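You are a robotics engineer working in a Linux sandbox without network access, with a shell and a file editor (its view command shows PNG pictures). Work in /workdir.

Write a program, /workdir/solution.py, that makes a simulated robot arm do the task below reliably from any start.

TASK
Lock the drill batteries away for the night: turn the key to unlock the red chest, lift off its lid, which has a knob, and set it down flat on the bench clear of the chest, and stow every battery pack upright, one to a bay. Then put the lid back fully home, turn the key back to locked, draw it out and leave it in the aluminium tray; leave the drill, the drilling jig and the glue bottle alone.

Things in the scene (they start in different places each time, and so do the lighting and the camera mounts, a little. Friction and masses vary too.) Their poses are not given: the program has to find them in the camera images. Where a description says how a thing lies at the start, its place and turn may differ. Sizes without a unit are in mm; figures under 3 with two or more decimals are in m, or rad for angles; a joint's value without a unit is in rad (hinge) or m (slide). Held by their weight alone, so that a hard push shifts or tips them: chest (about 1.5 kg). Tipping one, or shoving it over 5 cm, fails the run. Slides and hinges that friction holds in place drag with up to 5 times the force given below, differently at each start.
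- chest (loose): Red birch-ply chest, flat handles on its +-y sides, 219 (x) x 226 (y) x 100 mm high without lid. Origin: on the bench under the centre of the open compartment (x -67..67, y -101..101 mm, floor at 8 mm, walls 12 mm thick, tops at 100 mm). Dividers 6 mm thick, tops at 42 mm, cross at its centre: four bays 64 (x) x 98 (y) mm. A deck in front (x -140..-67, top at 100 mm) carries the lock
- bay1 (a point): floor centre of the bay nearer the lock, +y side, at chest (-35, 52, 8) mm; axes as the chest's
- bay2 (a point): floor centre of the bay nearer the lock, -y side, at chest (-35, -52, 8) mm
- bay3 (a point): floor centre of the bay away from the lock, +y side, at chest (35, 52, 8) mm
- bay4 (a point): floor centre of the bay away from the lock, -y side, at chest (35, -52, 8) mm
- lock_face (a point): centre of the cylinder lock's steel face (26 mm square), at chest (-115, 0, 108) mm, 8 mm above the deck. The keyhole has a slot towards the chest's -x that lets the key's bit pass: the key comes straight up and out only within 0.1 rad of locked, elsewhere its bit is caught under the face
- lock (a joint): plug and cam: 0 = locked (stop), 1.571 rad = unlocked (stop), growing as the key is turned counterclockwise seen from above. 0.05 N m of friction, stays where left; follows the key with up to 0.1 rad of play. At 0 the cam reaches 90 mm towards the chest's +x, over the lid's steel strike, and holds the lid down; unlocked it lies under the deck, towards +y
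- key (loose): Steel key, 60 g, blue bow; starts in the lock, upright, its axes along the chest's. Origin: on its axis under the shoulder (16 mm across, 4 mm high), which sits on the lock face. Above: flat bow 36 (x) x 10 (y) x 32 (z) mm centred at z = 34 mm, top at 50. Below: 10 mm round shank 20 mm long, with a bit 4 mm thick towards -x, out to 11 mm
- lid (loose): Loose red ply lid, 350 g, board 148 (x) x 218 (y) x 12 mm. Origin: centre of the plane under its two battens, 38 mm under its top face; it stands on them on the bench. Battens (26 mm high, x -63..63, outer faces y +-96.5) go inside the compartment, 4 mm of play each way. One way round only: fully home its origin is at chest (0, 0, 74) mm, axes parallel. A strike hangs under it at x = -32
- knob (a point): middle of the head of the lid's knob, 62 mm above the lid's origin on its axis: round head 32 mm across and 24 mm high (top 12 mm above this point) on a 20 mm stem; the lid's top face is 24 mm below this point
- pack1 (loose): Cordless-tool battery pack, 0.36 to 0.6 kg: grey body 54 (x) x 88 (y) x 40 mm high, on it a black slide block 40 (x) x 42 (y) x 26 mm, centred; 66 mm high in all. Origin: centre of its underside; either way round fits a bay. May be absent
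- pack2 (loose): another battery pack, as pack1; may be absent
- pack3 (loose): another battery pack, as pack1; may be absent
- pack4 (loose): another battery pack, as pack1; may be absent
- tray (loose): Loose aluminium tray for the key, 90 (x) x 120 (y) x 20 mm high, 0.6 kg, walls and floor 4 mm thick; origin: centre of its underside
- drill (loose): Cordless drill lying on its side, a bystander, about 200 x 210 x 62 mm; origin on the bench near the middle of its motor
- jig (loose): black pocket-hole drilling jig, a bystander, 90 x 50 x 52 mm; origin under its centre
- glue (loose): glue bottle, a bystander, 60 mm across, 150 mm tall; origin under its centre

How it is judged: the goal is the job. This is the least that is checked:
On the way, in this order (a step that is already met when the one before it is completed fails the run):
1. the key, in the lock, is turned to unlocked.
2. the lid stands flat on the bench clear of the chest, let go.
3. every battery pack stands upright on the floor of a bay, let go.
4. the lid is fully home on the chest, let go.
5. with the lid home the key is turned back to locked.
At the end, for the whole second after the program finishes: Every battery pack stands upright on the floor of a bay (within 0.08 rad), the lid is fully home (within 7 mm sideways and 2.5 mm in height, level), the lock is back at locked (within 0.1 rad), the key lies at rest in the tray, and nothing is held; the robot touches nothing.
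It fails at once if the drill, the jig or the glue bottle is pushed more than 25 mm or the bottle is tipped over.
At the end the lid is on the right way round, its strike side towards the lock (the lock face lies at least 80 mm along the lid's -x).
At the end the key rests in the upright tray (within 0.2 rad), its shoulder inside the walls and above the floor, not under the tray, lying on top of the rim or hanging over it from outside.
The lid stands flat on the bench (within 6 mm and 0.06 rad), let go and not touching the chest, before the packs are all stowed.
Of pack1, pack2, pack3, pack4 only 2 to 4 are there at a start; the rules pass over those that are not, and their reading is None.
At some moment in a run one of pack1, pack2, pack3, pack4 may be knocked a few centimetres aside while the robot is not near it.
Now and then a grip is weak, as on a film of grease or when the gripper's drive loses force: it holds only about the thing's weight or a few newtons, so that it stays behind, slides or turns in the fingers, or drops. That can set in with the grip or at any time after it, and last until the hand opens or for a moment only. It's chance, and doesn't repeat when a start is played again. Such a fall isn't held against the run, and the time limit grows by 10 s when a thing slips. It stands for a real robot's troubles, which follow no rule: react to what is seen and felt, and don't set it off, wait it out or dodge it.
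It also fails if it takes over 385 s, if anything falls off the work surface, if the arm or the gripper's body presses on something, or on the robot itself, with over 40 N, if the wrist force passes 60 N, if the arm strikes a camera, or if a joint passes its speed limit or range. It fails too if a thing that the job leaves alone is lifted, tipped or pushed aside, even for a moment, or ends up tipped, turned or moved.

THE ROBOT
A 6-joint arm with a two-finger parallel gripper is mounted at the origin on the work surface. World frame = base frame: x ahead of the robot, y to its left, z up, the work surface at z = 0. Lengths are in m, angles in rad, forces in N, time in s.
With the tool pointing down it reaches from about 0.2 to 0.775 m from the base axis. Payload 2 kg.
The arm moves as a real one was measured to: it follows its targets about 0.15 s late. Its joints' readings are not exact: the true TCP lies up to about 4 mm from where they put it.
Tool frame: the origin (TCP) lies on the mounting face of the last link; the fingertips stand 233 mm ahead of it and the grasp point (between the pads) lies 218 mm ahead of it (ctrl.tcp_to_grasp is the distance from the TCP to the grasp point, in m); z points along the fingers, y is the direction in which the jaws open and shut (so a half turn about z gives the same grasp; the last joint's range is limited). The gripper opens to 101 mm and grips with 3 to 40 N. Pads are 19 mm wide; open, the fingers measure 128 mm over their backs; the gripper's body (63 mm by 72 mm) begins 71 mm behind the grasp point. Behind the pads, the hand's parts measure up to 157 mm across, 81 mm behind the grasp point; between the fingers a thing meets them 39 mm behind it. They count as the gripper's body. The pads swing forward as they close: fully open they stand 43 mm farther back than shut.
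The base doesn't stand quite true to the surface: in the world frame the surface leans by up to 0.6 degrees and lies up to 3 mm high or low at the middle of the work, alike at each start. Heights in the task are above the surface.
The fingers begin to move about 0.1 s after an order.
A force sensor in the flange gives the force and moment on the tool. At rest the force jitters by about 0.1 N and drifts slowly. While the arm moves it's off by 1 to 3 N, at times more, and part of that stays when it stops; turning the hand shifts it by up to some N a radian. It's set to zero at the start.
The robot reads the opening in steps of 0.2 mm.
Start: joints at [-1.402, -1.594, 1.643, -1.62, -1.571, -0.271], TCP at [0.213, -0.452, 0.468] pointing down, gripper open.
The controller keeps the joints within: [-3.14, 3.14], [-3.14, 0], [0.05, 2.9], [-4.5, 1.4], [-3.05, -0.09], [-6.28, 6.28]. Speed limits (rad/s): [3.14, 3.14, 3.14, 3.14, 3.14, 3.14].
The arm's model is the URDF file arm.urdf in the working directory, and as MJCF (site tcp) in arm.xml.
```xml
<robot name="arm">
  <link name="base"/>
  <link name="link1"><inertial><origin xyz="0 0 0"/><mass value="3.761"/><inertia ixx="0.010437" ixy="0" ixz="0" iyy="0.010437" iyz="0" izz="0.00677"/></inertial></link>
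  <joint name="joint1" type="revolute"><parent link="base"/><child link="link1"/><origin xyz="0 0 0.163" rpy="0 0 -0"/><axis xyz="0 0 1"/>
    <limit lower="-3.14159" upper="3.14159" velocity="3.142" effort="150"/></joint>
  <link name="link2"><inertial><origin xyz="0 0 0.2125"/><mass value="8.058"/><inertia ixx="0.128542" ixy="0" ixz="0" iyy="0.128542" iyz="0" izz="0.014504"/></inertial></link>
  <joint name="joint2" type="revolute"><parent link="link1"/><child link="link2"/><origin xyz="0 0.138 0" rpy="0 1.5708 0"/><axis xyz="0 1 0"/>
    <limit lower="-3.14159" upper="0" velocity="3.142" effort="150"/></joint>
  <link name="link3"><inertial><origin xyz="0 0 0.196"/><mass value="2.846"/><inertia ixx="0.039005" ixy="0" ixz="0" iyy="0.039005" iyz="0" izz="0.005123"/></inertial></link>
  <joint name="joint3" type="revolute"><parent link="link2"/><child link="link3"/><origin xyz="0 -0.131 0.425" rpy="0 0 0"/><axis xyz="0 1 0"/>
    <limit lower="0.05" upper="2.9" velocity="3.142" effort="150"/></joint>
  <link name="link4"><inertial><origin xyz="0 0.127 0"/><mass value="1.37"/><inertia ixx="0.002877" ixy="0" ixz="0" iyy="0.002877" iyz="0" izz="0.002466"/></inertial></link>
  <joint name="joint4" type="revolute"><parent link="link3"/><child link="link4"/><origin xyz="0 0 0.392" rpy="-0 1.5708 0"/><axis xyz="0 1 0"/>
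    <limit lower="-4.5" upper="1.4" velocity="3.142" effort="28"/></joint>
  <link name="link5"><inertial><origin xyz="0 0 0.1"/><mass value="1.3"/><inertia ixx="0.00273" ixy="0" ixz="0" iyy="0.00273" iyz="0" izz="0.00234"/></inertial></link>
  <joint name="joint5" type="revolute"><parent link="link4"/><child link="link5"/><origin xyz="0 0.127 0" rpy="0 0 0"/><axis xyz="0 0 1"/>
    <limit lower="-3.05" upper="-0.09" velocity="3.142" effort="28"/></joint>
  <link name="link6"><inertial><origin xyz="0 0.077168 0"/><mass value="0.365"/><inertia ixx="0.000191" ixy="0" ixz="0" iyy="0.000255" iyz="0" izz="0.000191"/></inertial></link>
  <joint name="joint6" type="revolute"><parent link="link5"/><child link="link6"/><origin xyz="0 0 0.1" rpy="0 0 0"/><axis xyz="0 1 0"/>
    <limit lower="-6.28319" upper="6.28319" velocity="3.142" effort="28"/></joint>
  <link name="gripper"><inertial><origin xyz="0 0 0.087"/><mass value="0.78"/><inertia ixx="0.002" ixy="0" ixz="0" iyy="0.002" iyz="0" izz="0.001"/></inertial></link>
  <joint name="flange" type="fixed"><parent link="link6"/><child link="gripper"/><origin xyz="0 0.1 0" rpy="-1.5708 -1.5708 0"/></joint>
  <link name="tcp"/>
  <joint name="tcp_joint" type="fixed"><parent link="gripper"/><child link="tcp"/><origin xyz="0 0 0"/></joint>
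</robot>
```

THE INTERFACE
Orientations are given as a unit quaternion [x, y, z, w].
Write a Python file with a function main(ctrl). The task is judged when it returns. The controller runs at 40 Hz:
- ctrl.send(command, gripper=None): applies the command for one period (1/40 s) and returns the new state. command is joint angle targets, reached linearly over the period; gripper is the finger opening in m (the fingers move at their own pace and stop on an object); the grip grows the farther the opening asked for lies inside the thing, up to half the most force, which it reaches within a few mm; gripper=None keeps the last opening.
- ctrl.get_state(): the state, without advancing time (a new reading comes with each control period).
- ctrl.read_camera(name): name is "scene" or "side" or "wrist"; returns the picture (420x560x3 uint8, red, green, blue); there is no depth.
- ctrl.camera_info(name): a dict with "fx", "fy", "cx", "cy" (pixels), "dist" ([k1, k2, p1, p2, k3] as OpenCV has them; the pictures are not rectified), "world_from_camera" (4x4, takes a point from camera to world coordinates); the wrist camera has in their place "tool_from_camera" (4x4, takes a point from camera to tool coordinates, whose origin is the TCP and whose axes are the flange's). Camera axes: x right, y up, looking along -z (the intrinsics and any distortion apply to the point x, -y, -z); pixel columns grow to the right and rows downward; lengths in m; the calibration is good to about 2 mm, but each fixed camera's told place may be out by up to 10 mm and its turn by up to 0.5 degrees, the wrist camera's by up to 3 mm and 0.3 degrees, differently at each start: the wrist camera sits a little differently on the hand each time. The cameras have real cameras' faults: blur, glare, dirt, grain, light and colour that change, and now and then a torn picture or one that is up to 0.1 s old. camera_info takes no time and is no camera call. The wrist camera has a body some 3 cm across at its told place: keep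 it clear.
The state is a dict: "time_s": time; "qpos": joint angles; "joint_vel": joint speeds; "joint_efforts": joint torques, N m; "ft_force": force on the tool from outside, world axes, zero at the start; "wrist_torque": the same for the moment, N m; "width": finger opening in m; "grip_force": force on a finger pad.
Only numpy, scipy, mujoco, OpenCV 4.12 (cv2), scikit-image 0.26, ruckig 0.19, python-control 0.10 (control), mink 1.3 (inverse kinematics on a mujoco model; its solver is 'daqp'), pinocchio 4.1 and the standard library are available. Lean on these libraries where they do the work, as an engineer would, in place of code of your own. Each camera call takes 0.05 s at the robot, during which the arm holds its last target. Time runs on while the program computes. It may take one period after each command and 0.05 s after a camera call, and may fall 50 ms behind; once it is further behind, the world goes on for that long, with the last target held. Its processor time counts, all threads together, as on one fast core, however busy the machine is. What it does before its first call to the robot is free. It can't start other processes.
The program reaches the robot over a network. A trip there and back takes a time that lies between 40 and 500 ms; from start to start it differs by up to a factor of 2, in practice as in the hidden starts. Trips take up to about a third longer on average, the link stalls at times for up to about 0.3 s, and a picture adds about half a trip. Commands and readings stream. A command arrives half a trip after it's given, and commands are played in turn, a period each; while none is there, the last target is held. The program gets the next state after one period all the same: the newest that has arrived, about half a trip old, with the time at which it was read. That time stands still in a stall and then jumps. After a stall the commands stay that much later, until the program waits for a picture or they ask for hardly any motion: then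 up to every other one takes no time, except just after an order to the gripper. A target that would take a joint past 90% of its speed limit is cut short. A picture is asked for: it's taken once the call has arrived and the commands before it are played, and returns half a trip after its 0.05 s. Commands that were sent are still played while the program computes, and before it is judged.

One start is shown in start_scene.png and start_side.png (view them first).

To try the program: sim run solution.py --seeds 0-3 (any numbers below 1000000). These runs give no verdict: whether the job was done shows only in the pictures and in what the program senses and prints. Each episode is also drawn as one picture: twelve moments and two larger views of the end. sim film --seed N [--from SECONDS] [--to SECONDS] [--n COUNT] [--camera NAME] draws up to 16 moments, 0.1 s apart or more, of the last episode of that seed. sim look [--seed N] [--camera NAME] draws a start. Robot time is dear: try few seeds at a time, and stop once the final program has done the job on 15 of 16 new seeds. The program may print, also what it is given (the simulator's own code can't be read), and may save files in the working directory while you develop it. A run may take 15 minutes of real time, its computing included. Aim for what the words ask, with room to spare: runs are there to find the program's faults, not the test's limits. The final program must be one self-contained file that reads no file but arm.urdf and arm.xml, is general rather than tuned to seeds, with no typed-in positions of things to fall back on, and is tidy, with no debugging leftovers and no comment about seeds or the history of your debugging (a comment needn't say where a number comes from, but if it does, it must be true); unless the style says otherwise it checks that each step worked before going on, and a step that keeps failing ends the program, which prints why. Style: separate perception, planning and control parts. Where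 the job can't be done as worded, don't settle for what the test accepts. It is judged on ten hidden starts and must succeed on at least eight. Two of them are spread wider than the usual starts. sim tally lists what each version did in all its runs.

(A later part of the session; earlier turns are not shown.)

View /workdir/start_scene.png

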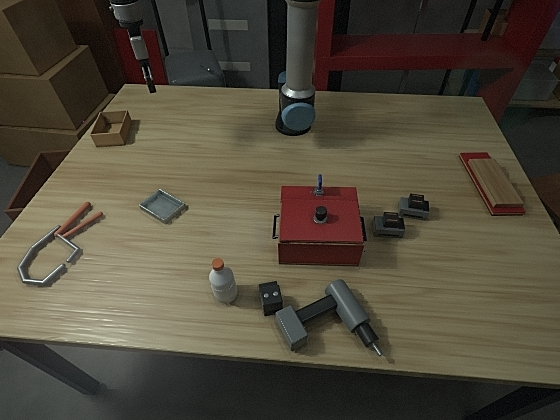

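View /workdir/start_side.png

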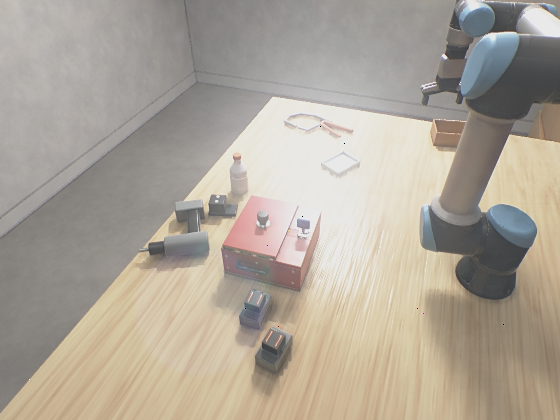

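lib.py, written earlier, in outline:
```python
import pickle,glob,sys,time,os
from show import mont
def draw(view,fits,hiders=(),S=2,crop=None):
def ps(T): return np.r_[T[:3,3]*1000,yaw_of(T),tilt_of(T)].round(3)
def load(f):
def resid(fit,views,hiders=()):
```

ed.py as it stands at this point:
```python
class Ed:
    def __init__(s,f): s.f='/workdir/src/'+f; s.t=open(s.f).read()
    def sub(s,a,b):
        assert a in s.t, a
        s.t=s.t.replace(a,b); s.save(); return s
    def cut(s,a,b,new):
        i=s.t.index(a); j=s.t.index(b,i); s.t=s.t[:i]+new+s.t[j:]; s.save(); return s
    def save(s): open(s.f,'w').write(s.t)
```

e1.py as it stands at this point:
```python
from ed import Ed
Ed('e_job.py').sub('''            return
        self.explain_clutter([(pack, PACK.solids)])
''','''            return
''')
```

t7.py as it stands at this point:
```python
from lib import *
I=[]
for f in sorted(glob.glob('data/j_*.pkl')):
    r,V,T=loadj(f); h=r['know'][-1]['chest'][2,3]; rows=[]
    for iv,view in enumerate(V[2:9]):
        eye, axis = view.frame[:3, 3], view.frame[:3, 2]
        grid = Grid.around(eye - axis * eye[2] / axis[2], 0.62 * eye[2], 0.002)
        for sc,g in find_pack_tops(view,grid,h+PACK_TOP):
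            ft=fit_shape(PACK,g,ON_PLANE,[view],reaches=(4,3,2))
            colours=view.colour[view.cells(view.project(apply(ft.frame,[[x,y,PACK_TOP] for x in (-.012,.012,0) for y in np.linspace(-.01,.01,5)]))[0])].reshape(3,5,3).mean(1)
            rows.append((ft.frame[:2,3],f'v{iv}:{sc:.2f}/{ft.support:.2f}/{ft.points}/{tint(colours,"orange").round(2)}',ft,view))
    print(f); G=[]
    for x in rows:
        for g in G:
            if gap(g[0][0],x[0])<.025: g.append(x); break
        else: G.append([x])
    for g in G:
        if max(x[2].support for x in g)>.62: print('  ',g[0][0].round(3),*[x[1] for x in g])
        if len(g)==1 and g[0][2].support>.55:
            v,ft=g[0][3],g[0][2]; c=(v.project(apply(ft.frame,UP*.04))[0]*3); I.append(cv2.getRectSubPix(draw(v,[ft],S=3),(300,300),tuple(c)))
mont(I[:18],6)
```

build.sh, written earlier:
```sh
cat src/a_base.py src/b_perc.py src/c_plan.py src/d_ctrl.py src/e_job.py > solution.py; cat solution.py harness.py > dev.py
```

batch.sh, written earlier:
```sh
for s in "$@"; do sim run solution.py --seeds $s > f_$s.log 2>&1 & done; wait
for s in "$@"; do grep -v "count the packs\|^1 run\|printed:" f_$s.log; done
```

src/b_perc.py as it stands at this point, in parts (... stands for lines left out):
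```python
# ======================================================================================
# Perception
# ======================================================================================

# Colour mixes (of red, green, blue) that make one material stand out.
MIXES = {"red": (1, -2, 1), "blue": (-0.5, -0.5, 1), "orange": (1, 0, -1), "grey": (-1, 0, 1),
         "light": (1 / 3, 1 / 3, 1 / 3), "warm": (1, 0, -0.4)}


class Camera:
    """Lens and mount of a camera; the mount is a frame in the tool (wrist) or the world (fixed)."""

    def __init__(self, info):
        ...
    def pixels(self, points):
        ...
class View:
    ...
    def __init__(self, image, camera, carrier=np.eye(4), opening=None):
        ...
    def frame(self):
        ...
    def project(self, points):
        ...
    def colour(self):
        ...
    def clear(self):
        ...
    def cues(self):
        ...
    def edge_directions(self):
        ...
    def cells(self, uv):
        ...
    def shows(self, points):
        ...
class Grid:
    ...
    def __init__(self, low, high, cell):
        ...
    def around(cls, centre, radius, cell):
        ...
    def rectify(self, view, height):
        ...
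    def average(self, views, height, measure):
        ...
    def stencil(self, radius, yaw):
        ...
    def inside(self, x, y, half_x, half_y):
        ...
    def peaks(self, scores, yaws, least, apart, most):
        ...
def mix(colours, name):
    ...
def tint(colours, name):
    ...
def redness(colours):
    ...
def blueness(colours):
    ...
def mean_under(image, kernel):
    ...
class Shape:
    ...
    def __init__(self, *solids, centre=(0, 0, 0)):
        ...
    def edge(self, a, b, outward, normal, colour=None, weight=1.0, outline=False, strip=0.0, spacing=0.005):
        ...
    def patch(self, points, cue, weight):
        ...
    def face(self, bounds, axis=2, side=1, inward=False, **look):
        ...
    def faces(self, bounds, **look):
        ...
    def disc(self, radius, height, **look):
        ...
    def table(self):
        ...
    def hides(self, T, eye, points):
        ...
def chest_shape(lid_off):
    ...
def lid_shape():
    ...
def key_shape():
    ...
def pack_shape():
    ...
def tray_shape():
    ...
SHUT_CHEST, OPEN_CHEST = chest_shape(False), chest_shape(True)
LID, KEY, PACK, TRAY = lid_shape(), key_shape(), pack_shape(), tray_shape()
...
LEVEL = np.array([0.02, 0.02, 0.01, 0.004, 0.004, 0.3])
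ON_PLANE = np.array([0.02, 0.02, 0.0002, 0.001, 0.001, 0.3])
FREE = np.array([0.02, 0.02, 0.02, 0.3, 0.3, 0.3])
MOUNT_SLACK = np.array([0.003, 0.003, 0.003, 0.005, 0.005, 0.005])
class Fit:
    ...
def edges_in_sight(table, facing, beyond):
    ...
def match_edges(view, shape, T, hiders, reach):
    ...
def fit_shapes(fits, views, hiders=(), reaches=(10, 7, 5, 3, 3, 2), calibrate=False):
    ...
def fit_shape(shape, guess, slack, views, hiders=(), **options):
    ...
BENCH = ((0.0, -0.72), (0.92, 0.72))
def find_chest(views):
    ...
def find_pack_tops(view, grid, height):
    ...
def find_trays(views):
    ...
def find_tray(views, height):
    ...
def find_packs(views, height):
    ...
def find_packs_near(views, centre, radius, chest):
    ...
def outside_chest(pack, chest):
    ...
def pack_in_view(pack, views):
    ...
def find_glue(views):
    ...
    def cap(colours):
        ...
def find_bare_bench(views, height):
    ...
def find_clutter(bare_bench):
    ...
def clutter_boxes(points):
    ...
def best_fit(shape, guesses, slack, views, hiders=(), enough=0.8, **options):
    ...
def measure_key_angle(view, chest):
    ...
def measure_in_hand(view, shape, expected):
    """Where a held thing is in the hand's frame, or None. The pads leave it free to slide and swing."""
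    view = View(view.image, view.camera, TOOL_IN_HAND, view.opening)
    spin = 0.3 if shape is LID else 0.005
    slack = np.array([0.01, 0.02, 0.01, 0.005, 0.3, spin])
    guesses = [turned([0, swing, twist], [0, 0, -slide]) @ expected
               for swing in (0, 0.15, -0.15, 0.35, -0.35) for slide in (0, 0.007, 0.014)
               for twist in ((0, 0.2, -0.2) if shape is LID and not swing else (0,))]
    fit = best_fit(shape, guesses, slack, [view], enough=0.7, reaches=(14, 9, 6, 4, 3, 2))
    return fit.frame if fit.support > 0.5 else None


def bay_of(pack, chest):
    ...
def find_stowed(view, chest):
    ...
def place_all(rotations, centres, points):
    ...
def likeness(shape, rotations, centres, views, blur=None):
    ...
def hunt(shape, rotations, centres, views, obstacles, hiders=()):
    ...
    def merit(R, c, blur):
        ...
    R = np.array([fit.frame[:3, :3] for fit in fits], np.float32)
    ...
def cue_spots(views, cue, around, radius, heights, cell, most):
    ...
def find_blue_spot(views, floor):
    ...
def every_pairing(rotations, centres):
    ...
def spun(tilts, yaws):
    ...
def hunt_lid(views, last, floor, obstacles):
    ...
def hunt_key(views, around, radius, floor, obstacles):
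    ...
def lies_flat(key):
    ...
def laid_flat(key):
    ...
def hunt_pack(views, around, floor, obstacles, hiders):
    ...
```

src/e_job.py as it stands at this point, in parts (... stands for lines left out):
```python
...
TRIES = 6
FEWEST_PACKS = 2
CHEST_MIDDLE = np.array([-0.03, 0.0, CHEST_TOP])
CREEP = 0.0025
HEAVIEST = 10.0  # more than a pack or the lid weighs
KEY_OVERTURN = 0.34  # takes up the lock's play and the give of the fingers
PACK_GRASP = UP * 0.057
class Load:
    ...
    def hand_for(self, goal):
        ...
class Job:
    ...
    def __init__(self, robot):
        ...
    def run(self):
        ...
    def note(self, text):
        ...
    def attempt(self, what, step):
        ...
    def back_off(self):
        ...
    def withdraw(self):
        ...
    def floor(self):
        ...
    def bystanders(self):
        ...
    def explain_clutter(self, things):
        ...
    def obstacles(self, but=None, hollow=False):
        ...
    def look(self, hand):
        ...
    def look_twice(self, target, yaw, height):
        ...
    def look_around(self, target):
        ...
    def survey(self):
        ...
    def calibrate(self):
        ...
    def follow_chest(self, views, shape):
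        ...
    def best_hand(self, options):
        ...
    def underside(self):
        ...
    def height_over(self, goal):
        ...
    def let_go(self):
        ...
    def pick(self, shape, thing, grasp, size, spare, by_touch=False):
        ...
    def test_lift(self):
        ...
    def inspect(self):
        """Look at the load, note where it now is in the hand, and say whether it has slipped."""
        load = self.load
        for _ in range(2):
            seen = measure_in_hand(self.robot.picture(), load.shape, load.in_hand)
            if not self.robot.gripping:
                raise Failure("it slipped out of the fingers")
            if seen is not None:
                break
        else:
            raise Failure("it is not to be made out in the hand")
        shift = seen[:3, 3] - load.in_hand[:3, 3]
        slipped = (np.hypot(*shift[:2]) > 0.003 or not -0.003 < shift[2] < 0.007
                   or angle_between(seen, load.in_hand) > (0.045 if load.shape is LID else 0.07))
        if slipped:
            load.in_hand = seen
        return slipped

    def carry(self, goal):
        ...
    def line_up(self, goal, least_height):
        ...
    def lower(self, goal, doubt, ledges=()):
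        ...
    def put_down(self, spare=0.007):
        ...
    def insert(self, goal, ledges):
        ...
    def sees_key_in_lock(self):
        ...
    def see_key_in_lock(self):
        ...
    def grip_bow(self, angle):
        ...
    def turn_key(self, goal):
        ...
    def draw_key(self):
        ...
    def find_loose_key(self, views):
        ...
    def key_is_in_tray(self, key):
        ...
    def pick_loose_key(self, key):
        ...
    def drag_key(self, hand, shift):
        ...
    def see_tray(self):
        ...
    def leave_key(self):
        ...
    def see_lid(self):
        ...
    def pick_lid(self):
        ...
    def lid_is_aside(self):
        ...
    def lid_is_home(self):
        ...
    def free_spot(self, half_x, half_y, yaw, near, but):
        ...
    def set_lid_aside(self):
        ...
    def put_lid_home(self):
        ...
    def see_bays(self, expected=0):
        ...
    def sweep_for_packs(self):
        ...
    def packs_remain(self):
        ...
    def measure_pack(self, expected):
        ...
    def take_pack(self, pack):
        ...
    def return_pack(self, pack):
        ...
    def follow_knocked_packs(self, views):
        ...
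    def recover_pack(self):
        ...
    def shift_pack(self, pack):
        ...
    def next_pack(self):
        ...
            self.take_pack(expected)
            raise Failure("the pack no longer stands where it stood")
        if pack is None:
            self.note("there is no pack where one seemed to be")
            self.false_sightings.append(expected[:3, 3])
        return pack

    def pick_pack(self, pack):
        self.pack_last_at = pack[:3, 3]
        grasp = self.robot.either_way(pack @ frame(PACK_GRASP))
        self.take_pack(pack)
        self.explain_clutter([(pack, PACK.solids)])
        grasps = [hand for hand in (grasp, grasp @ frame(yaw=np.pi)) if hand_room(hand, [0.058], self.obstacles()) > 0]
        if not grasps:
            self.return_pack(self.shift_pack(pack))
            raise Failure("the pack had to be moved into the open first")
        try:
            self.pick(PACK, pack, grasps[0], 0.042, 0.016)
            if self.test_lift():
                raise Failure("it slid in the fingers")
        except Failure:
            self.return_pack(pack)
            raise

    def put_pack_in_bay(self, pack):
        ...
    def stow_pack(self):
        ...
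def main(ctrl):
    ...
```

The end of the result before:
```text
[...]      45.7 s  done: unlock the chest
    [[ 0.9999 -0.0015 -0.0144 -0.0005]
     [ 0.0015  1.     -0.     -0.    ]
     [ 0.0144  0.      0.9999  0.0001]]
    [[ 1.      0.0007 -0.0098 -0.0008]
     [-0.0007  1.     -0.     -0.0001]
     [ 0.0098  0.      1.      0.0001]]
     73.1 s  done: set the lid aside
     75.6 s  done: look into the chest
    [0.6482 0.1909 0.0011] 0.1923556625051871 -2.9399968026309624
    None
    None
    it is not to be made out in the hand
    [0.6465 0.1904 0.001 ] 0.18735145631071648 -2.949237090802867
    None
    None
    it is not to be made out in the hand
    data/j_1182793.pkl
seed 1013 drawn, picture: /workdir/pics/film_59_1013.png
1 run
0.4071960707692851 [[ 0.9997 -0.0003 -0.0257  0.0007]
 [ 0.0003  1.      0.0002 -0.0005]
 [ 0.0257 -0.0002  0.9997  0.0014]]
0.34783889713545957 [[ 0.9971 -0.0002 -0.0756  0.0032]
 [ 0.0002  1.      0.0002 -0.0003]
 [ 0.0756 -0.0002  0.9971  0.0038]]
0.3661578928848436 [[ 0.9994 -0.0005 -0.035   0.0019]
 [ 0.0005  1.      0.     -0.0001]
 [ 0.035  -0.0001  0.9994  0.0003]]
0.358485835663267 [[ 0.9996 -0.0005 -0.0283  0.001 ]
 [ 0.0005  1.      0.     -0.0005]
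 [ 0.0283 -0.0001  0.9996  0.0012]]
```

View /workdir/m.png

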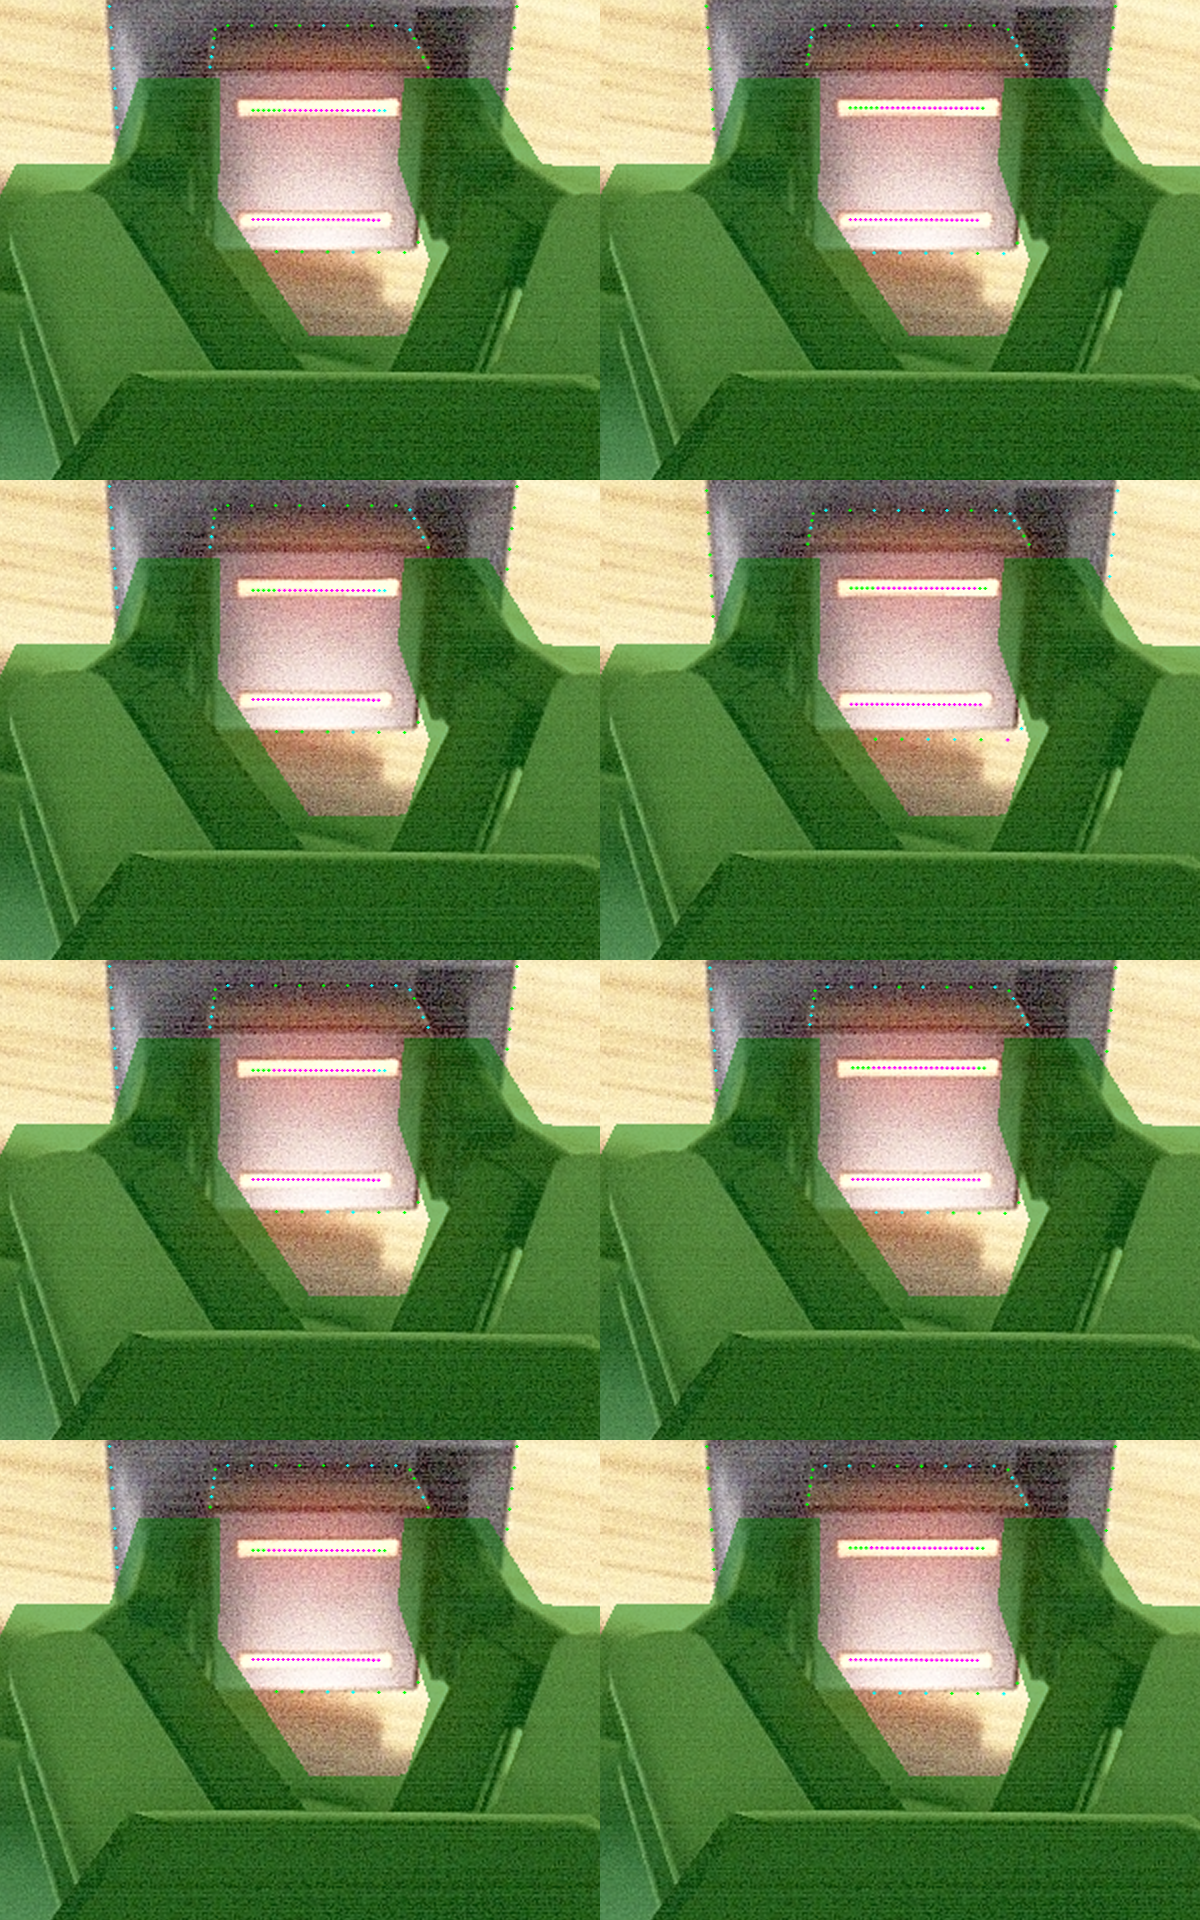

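```bash
cd /workdir && cat > t12.py <<'E'
from lib import *
cd,L=pickle.load(open('data/ih.pkl','rb')); cam=Camera.__new__(Camera); cam.__dict__=cd
C=[(View(im,cam,TOOL_IN_HAND,o),e) for im,o,e,r in L]; e0=L[0][2]; n=len(C)
print(L[0][0][252:270:2,310],L[0][0][198:214:2,310])
for f in sorted(glob.glob('data/j_*.pkl')):
    r,V,T=loadj(f)
    C+=[(v,e0) for v in V if v.opening and abs(v.opening-.042)<.0012 and v.carrier[2,3]<.40][:4]
for m in [(1,0,-.4),(.6,.8,-.7),(.5,1,-1),(.8,1,-1.2),(.3,1,-.5)]:
    MIXES['warm']=m; PACK=pack_shape(); out=[]
    for v,e in C:
        f=fit_shape(PACK,e,np.array([0.01, 0.02, 0.01, 0.005, 0.3, .005]),[v],reaches=(14,9,6,4,3,2)); d=inverse(e)@f.frame; out.append([f.support,d[0,2],d[0,3]*1e3,d[2,3]*1e3])
    out=np.array(out); print(m,out[:n].round(2).tolist()); print('   ',out[n:,0].round(2),np.median(abs(out[n:,1:]),0))
E
python3 t12.py
```

```text
[[241 220 215]
 [255 233 222]
 [217 192 168]
 [255 255 229]
 [255 255 235]
 [254 249 234]
 [254 246 237]
 [251 243 240]
 [251 244 242]] [[182 120 104]
 [255 240 212]
 [255 252 225]
 [255 251 225]
 [255 229 201]
 [224 174 156]
 [212 156 147]
 [224 170 162]]
(1, 0, -0.4) [[0.41, -0.03, 0.7, 1.36], [0.35, -0.08, 3.23, 3.78], [0.37, -0.03, 1.87, 0.26], [0.36, -0.03, 0.97, 1.23]]
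    [0. 0. 0. 0. 0. 0. 0. 0. 0. 0. 0. 0. 0. 0. 0. 0. 0. 0. 0. 0. 0. 0. 0. 0. 0. 0. 0. 0. 0. 0. 0. 0. 0.] [0. 0. 0.]
(0.6, 0.8, -0.7) [[0.67, -0.03, 0.88, 1.46], [0.61, -0.07, 3.78, 1.61], [0.61, -0.07, 3.84, 1.59], [0.61, -0.03, 0.89, 1.51]]
    [0. 0. 0. 0. 0. 0. 0. 0. 0. 0. 0. 0. 0. 0. 0. 0. 0. 0. 0. 0. 0. 0. 0. 0. 0. 0. 0. 0. 0. 0. 0. 0. 0.] [0. 0. 0.]
(0.5, 1, -1) [[0.71, -0.02, 0.75, 1.0], [0.59, -0.07, 3.69, 1.7], [0.61, -0.04, 1.82, 0.55], [0.59, -0.03, 0.84, 1.37]]
    [0. 0. 0. 0. 0. 0. 0. 0. 0. 0. 0. 0. 0. 0. 0. 0. 0. 0. 0. 0. 0. 0. 0. 0. 0. 0. 0. 0. 0. 0. 0. 0. 0.] [0. 0. 0.]
(0.8, 1, -1.2) [[0.72, -0.02, 0.97, 0.05], [0.55, -0.06, 3.48, 1.27], [0.61, -0.04, 1.88, 0.31], [0.59, -0.03, 0.97, 1.02]]
    [0. 0. 0. 0. 0. 0. 0. 0. 0. 0. 0. 0. 0. 0. 0. 0. 0. 0. 0. 0. 0. 0. 0. 0. 0. 0. 0. 0. 0. 0. 0. 0. 0.] [0. 0. 0.]
(0.3, 1, -0.5) [[0.73, -0.03, 0.8, 2.07], [0.66, -0.07, 3.8, 1.5], [0.65, -0.07, 3.84, 1.56], [0.66, -0.03, 0.93, 2.05]]
    [0. 0. 0. 0. 0. 0. 0. 0. 0. 0. 0. 0. 0. 0. 0. 0. 0. 0. 0. 0. 0. 0. 0. 0. 0. 0. 0. 0. 0. 0. 0. 0. 0.] [0. 0. 0.]
```

```bash
cd /workdir && sed -i 's/C+=\[(v,e0) for/C+=[(View(v.image,v.camera,TOOL_IN_HAND,v.opening),e0) for/' t12.py && sed -i 's/^for m in .*/for m,rc in itertools.product([(1,0,-.4),(.6,.8,-.7),(.3,1,-.5)],[(14,9,6,4,3,2),(5,4,3,2)]):/; s/reaches=(14,9,6,4,3,2)/reaches=rc/' t12.py && python3 t12.py | tail -n +19
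```

```text
 0.92 0.91] [0.0147 1.0055 2.7505]
(1, 0, -0.4) [[0.43, -0.03, 0.72, 1.28], [0.37, -0.01, 0.0, 0.28], [0.37, -0.01, -0.35, 0.59], [0.4, 0.0, -0.73, -0.06]]
    [0.97 0.86 0.9  0.81 0.43 0.37 0.37 0.4  0.92 0.94 0.88 0.98 0.91 0.94 0.97 0.95 0.89 0.87 0.95 0.86 0.86 0.89 0.95 0.92 0.94 0.84 0.91 0.87 0.92 0.9  0.87
 0.92 0.91] [0.0135 0.7784 2.6185]
(0.6, 0.8, -0.7) [[0.67, -0.03, 0.88, 1.46], [0.61, -0.07, 3.78, 1.61], [0.61, -0.07, 3.84, 1.59], [0.61, -0.03, 0.89, 1.51]]
    [0.97 0.86 0.9  0.89 0.67 0.61 0.61 0.61 0.92 0.94 0.93 0.97 0.89 0.94 0.97 0.95 0.92 0.87 0.95 0.87 0.86 0.89 0.95 0.92 0.93 0.88 0.9  0.88 0.92 0.9  0.87
 0.92 0.91] [0.0145 1.0173 2.6857]
(0.6, 0.8, -0.7) [[0.69, -0.03, 0.81, 1.53], [0.62, -0.03, 0.8, 1.36], [0.59, -0.03, 0.87, 1.75], [0.63, -0.01, -0.35, 0.59]]
    [0.97 0.86 0.9  0.81 0.69 0.62 0.59 0.63 0.92 0.94 0.88 0.97 0.91 0.94 0.97 0.95 0.89 0.87 0.95 0.87 0.86 0.89 0.95 0.92 0.93 0.89 0.9  0.88 0.92 0.9  0.87
 0.92 0.91] [0.0144 0.8667 2.6853]
(0.3, 1, -0.5) [[0.73, -0.03, 0.8, 2.07], [0.66, -0.07, 3.8, 1.5], [0.65, -0.07, 3.84, 1.56], [0.66, -0.03, 0.93, 2.05]]
    [0.97 0.85 0.9  0.88 0.73 0.66 0.65 0.66 0.92 0.94 0.93 0.98 0.91 0.94 0.97 0.95 0.88 0.87 0.95 0.88 0.86 0.9  0.95 0.91 0.91 0.83 0.9  0.87 0.92 0.9  0.87
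 0.91 0.91] [0.0152 1.0587 2.8212]
(0.3, 1, -0.5) [[0.73, -0.03, 0.8, 2.09], [0.67, -0.03, 0.94, 1.86], [0.65, -0.04, 1.2, 2.24], [0.62, -0.03, 0.84, 2.0]]
    [0.97 0.85 0.9  0.79 0.73 0.67 0.65 0.62 0.92 0.94 0.88 0.98 0.91 0.93 0.96 0.95 0.88 0.87 0.95 0.88 0.86 0.89 0.95 0.91 0.93 0.83 0.9  0.87 0.92 0.89 0.87
 0.91 0.91] [0.0152 0.941  2.8182]
```

```bash
cd /workdir && cat > e1.py <<'E'
from ed import Ed
Ed('b_perc.py').sub('"warm": (1, 0, -0.4)','"warm": (0.6, 0.8, -0.7)').sub('''    guesses = [turned([0, swing, twist], [0, 0, -slide]) @ expected
''','''    unmoved = fit_shape(shape, expected, slack, [view], reaches=(5, 4, 3, 2))
    if unmoved.support > 0.8:
        return unmoved.frame
    guesses = [turned([0, swing, twist], [0, 0, -slide]) @ expected
''').sub('''    fit = best_fit(shape, guesses, slack, [view], enough=0.7, reaches=(14, 9, 6, 4, 3, 2))
''','''    moved = best_fit(shape, guesses, slack, [view], enough=0.75, reaches=(14, 9, 6, 4, 3, 2))
    fit = moved if moved.support > unmoved.support + 0.08 else unmoved
''')
Ed('e_job.py').sub('''            raise Failure("it is not to be made out in the hand")
''','''            self.note("the pictures do not show how it hangs; going on by touch")
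            return False
''').sub('''    def pick_pack(self, pack):
        self.pack_last_at = pack[:3, 3]
        grasp = self.robot.either_way(pack @ frame(PACK_GRASP))
''','''    def pick_pack(self, pack):
        """Grip the slide block; on a further try the other way round, which also changes any glare."""
        grasp = self.robot.either_way(pack @ frame(PACK_GRASP))
        if self.pack_last_at is not None:
            grasp = grasp @ frame(yaw=np.pi)
        self.pack_last_at = pack[:3, 3]
''')
E
python3 e1.py; sh build.sh; cat > t13.py <<'E'
from lib import *
cd,L=pickle.load(open('data/ih.pkl','rb')); cam=Camera.__new__(Camera); cam.__dict__=cd
for im,o,e,r in L:
    t=time.process_time(); s=measure_in_hand(View(im,cam,np.eye(4),o),PACK,e); print((s-e)[:3,3],angle_between(s,e),time.process_time()-t)
E
python3 t13.py; python3 t7.py | sed 's/\/\[[^]]*\]//g' | grep -o '/0\.[0-9]*/\|/1\.00/' | sort | uniq -c | head -8
```

```text
[-0.0008  0.0006  0.0015] 0.02894698008611055 0.26333090299999995
[-0.0008  0.0006  0.0014] 0.027677125117115023 0.22668486300000001
[-0.0009  0.0005  0.0017] 0.03073144412329216 0.2466550380000001
[0.0004 0.0006 0.0006] 0.005836191426580293 0.2295702949999998
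      1 /0.42/
      1 /0.63/
      1 /0.69/
      1 /0.76/
      1 /0.83/
      1 /0.85/
      1 /0.86/
      1 /0.87/
```

```bash
cd /workdir && python3 t7.py | sed 's/\/\[[^]]*\]//g' | grep -B3 '/0\.[67][0-9]/'; sh batch.sh 1019 1020 1021 1022
```

```text
   [0.568 0.422] v3:0.81/0.92/156 v4:0.83/0.90/166
data/j_1182793.pkl
   [0.4   0.211] v1:0.86/0.91/157 v2:0.90/0.91/157
   [0.652 0.188] v1:0.52/0.76/149 v4:0.79/0.88/158
   [0.567 0.339] v3:0.88/0.95/157 v4:0.97/0.91/166
   [0.476 0.517] v3:0.86/0.92/158
   [ 0.586 -0.018] v5:0.50/0.69/158
--
   [0.501 0.141] v2:0.83/0.95/150 v4:0.86/0.93/166
   [0.427 0.393] v2:0.80/0.85/158 v3:0.90/0.95/158 v4:0.73/0.95/143
   [0.546 0.394] v3:0.83/0.99/157 v4:0.86/0.89/157
   [0.729 0.273] v4:0.60/0.63/156
seed 1019: ran (309.28 s, 9.03 s of it while the program computed)
  peaks (forces smoothed over 0.04 s; joint_speed as a share of its limit): {'wrist_N': 29.76, 'joint_speed': 0.67}
     47.2 s  done: unlock the chest
     76.3 s  done: set the lid aside
    109.2 s  done: stow a pack
    119.9 s  failed to stow a pack: it slid in the fingers
    136.2 s  failed to stow a pack: it slid in the fingers
    170.8 s  done: stow a pack
    200.2 s  done: stow a pack
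    238.2 s  done: stow a pack
    266.0 s  done: put the lid home
    284.6 s  done: lock the chest
    306.4 s  done: leave the key in the tray
seed 1019 drawn, picture: /workdir/pics/film_61_1019.png
seed 1020: ran (256.78 s, 10.88 s of it while the program computed)
  peaks (forces smoothed over 0.04 s; joint_speed as a share of its limit): {'wrist_N': 19.33, 'joint_speed': 0.68}
     46.0 s  done: unlock the chest
     73.0 s  done: set the lid aside
    105.7 s  done: stow a pack
    137.3 s  done: stow a pack
    173.9 s  done: stow a pack
    215.2 s  done: put the lid home
    232.7 s  done: lock the chest
    253.4 s  done: leave the key in the tray
seed 1020 drawn, picture: /workdir/pics/film_62_1020.png
seed 1021: ran (262.15 s, 11.56 s of it while the program computed)
  peaks (forces smoothed over 0.04 s; joint_speed as a share of its limit): {'wrist_N': 17.43, 'joint_speed': 0.67}
     48.5 s  done: unlock the chest
     76.6 s  done: set the lid aside
    112.9 s  done: stow a pack
    124.0 s  failed to stow a pack: it slid in the fingers
    140.8 s  failed to stow a pack: it slid in the fingers
    176.0 s  done: stow a pack
    218.6 s  done: put the lid home
    237.1 s  done: lock the chest
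    258.3 s  done: leave the key in the tray
seed 1021 drawn, picture: /workdir/pics/film_63_1021.png
seed 1022: ran (248.15 s, 10.43 s of it while the program computed)
  peaks (forces smoothed over 0.04 s; joint_speed as a share of its limit): {'wrist_N': 14.13, 'joint_speed': 0.68}
     43.8 s  done: unlock the chest
     71.2 s  done: set the lid aside
    103.1 s  done: stow a pack
    132.5 s  done: stow a pack
    167.6 s  done: stow a pack
    207.4 s  done: put the lid home
    225.1 s  done: lock the chest
    244.9 s  done: leave the key in the tray
seed 1022 drawn, picture: /workdir/pics/film_60_1022.png
```

```bash
cd /workdir && sim film --seed 1019 --from 116 --to 153 --n 16 --camera wrist;  sim film --seed 1021 --from 137.5 --to 142 --n 12 --camera wrist;  sim film --seed 1019 --from 133 --to 137.5 --n 12 --camera wrist
```

View /workdir/pics/part_10_1021.png

View /workdir/pics/part_11_1019.png

```text
picture: /workdir/pics/part_9_1019.png
picture: /workdir/pics/part_10_1021.png
picture: /workdir/pics/part_11_1019.png
```

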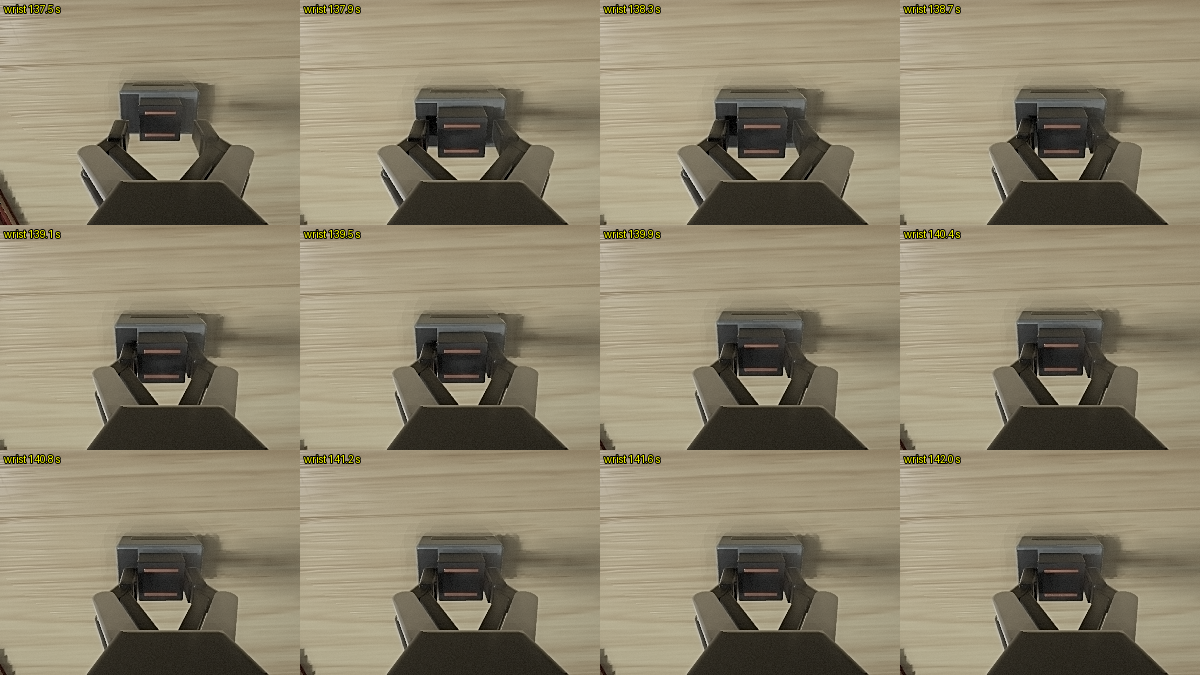

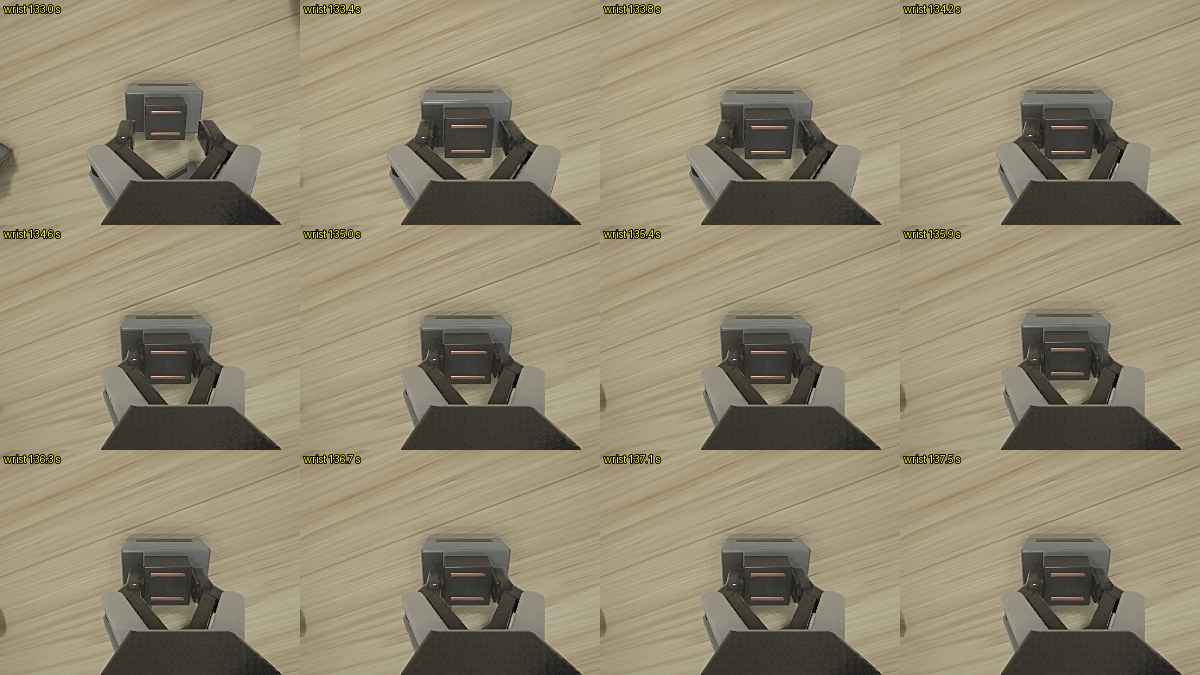

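```bash
cd /workdir && sh batch.sh 1023 1024 1025 1026
```

```text
seed 1023: ran (116.37 s, 7.72 s of it while the program computed)
  peaks (forces smoothed over 0.04 s; joint_speed as a share of its limit): {'wrist_N': 3.19, 'joint_speed': 0.66}
     19.4 s  failed to survey the bench: the tray is not to be seen
     38.2 s  failed to survey the bench: the tray is not to be seen
     57.2 s  failed to survey the bench: the tray is not to be seen
     76.4 s  failed to survey the bench: the tray is not to be seen
     95.5 s  failed to survey the bench: the tray is not to be seen
    113.8 s  failed to survey the bench: the tray is not to be seen
    Stopped: could not survey the bench in 6 tries: the tray is not to be seen
seed 1023 drawn, picture: /workdir/pics/film_65_1023.png
seed 1024: ran (262.25 s, 9.96 s of it while the program computed)
  peaks (forces smoothed over 0.04 s; joint_speed as a share of its limit): {'wrist_N': 25.02, 'joint_speed': 0.68}
     48.6 s  done: unlock the chest
     78.5 s  done: set the lid aside
    109.3 s  done: stow a pack
    141.4 s  done: stow a pack
    174.6 s  done: stow a pack
    218.1 s  done: put the lid home
    237.3 s  done: lock the chest
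    258.8 s  done: leave the key in the tray
seed 1024 drawn, picture: /workdir/pics/film_64_1024.png
seed 1025: ran (273.34 s, 9.63 s of it while the program computed)
  peaks (forces smoothed over 0.04 s; joint_speed as a share of its limit): {'wrist_N': 19.51, 'joint_speed': 0.68}
     47.7 s  done: unlock the chest
     76.2 s  done: set the lid aside
    107.6 s  done: stow a pack
    138.4 s  done: stow a pack
    170.7 s  done: stow a pack
    202.3 s  done: stow a pack
    229.2 s  done: put the lid home
    248.0 s  done: lock the chest
    269.8 s  done: leave the key in the tray
seed 1025 drawn, picture: /workdir/pics/film_66_1025.png
seed 1026: ran (286.58 s, 9.03 s of it while the program computed)
  peaks (forces smoothed over 0.04 s; joint_speed as a share of its limit): {'wrist_N': 25.15, 'joint_speed': 0.68}
     50.3 s  done: unlock the chest
     79.1 s  done: set the lid aside
    114.8 s  done: stow a pack
    146.5 s  done: stow a pack
    178.5 s  done: stow a pack
    214.8 s  done: stow a pack
    241.5 s  done: put the lid home
    261.4 s  done: lock the chest
    283.4 s  done: leave the key in the tray
seed 1026 drawn, picture: /workdir/pics/film_67_1026.png
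```

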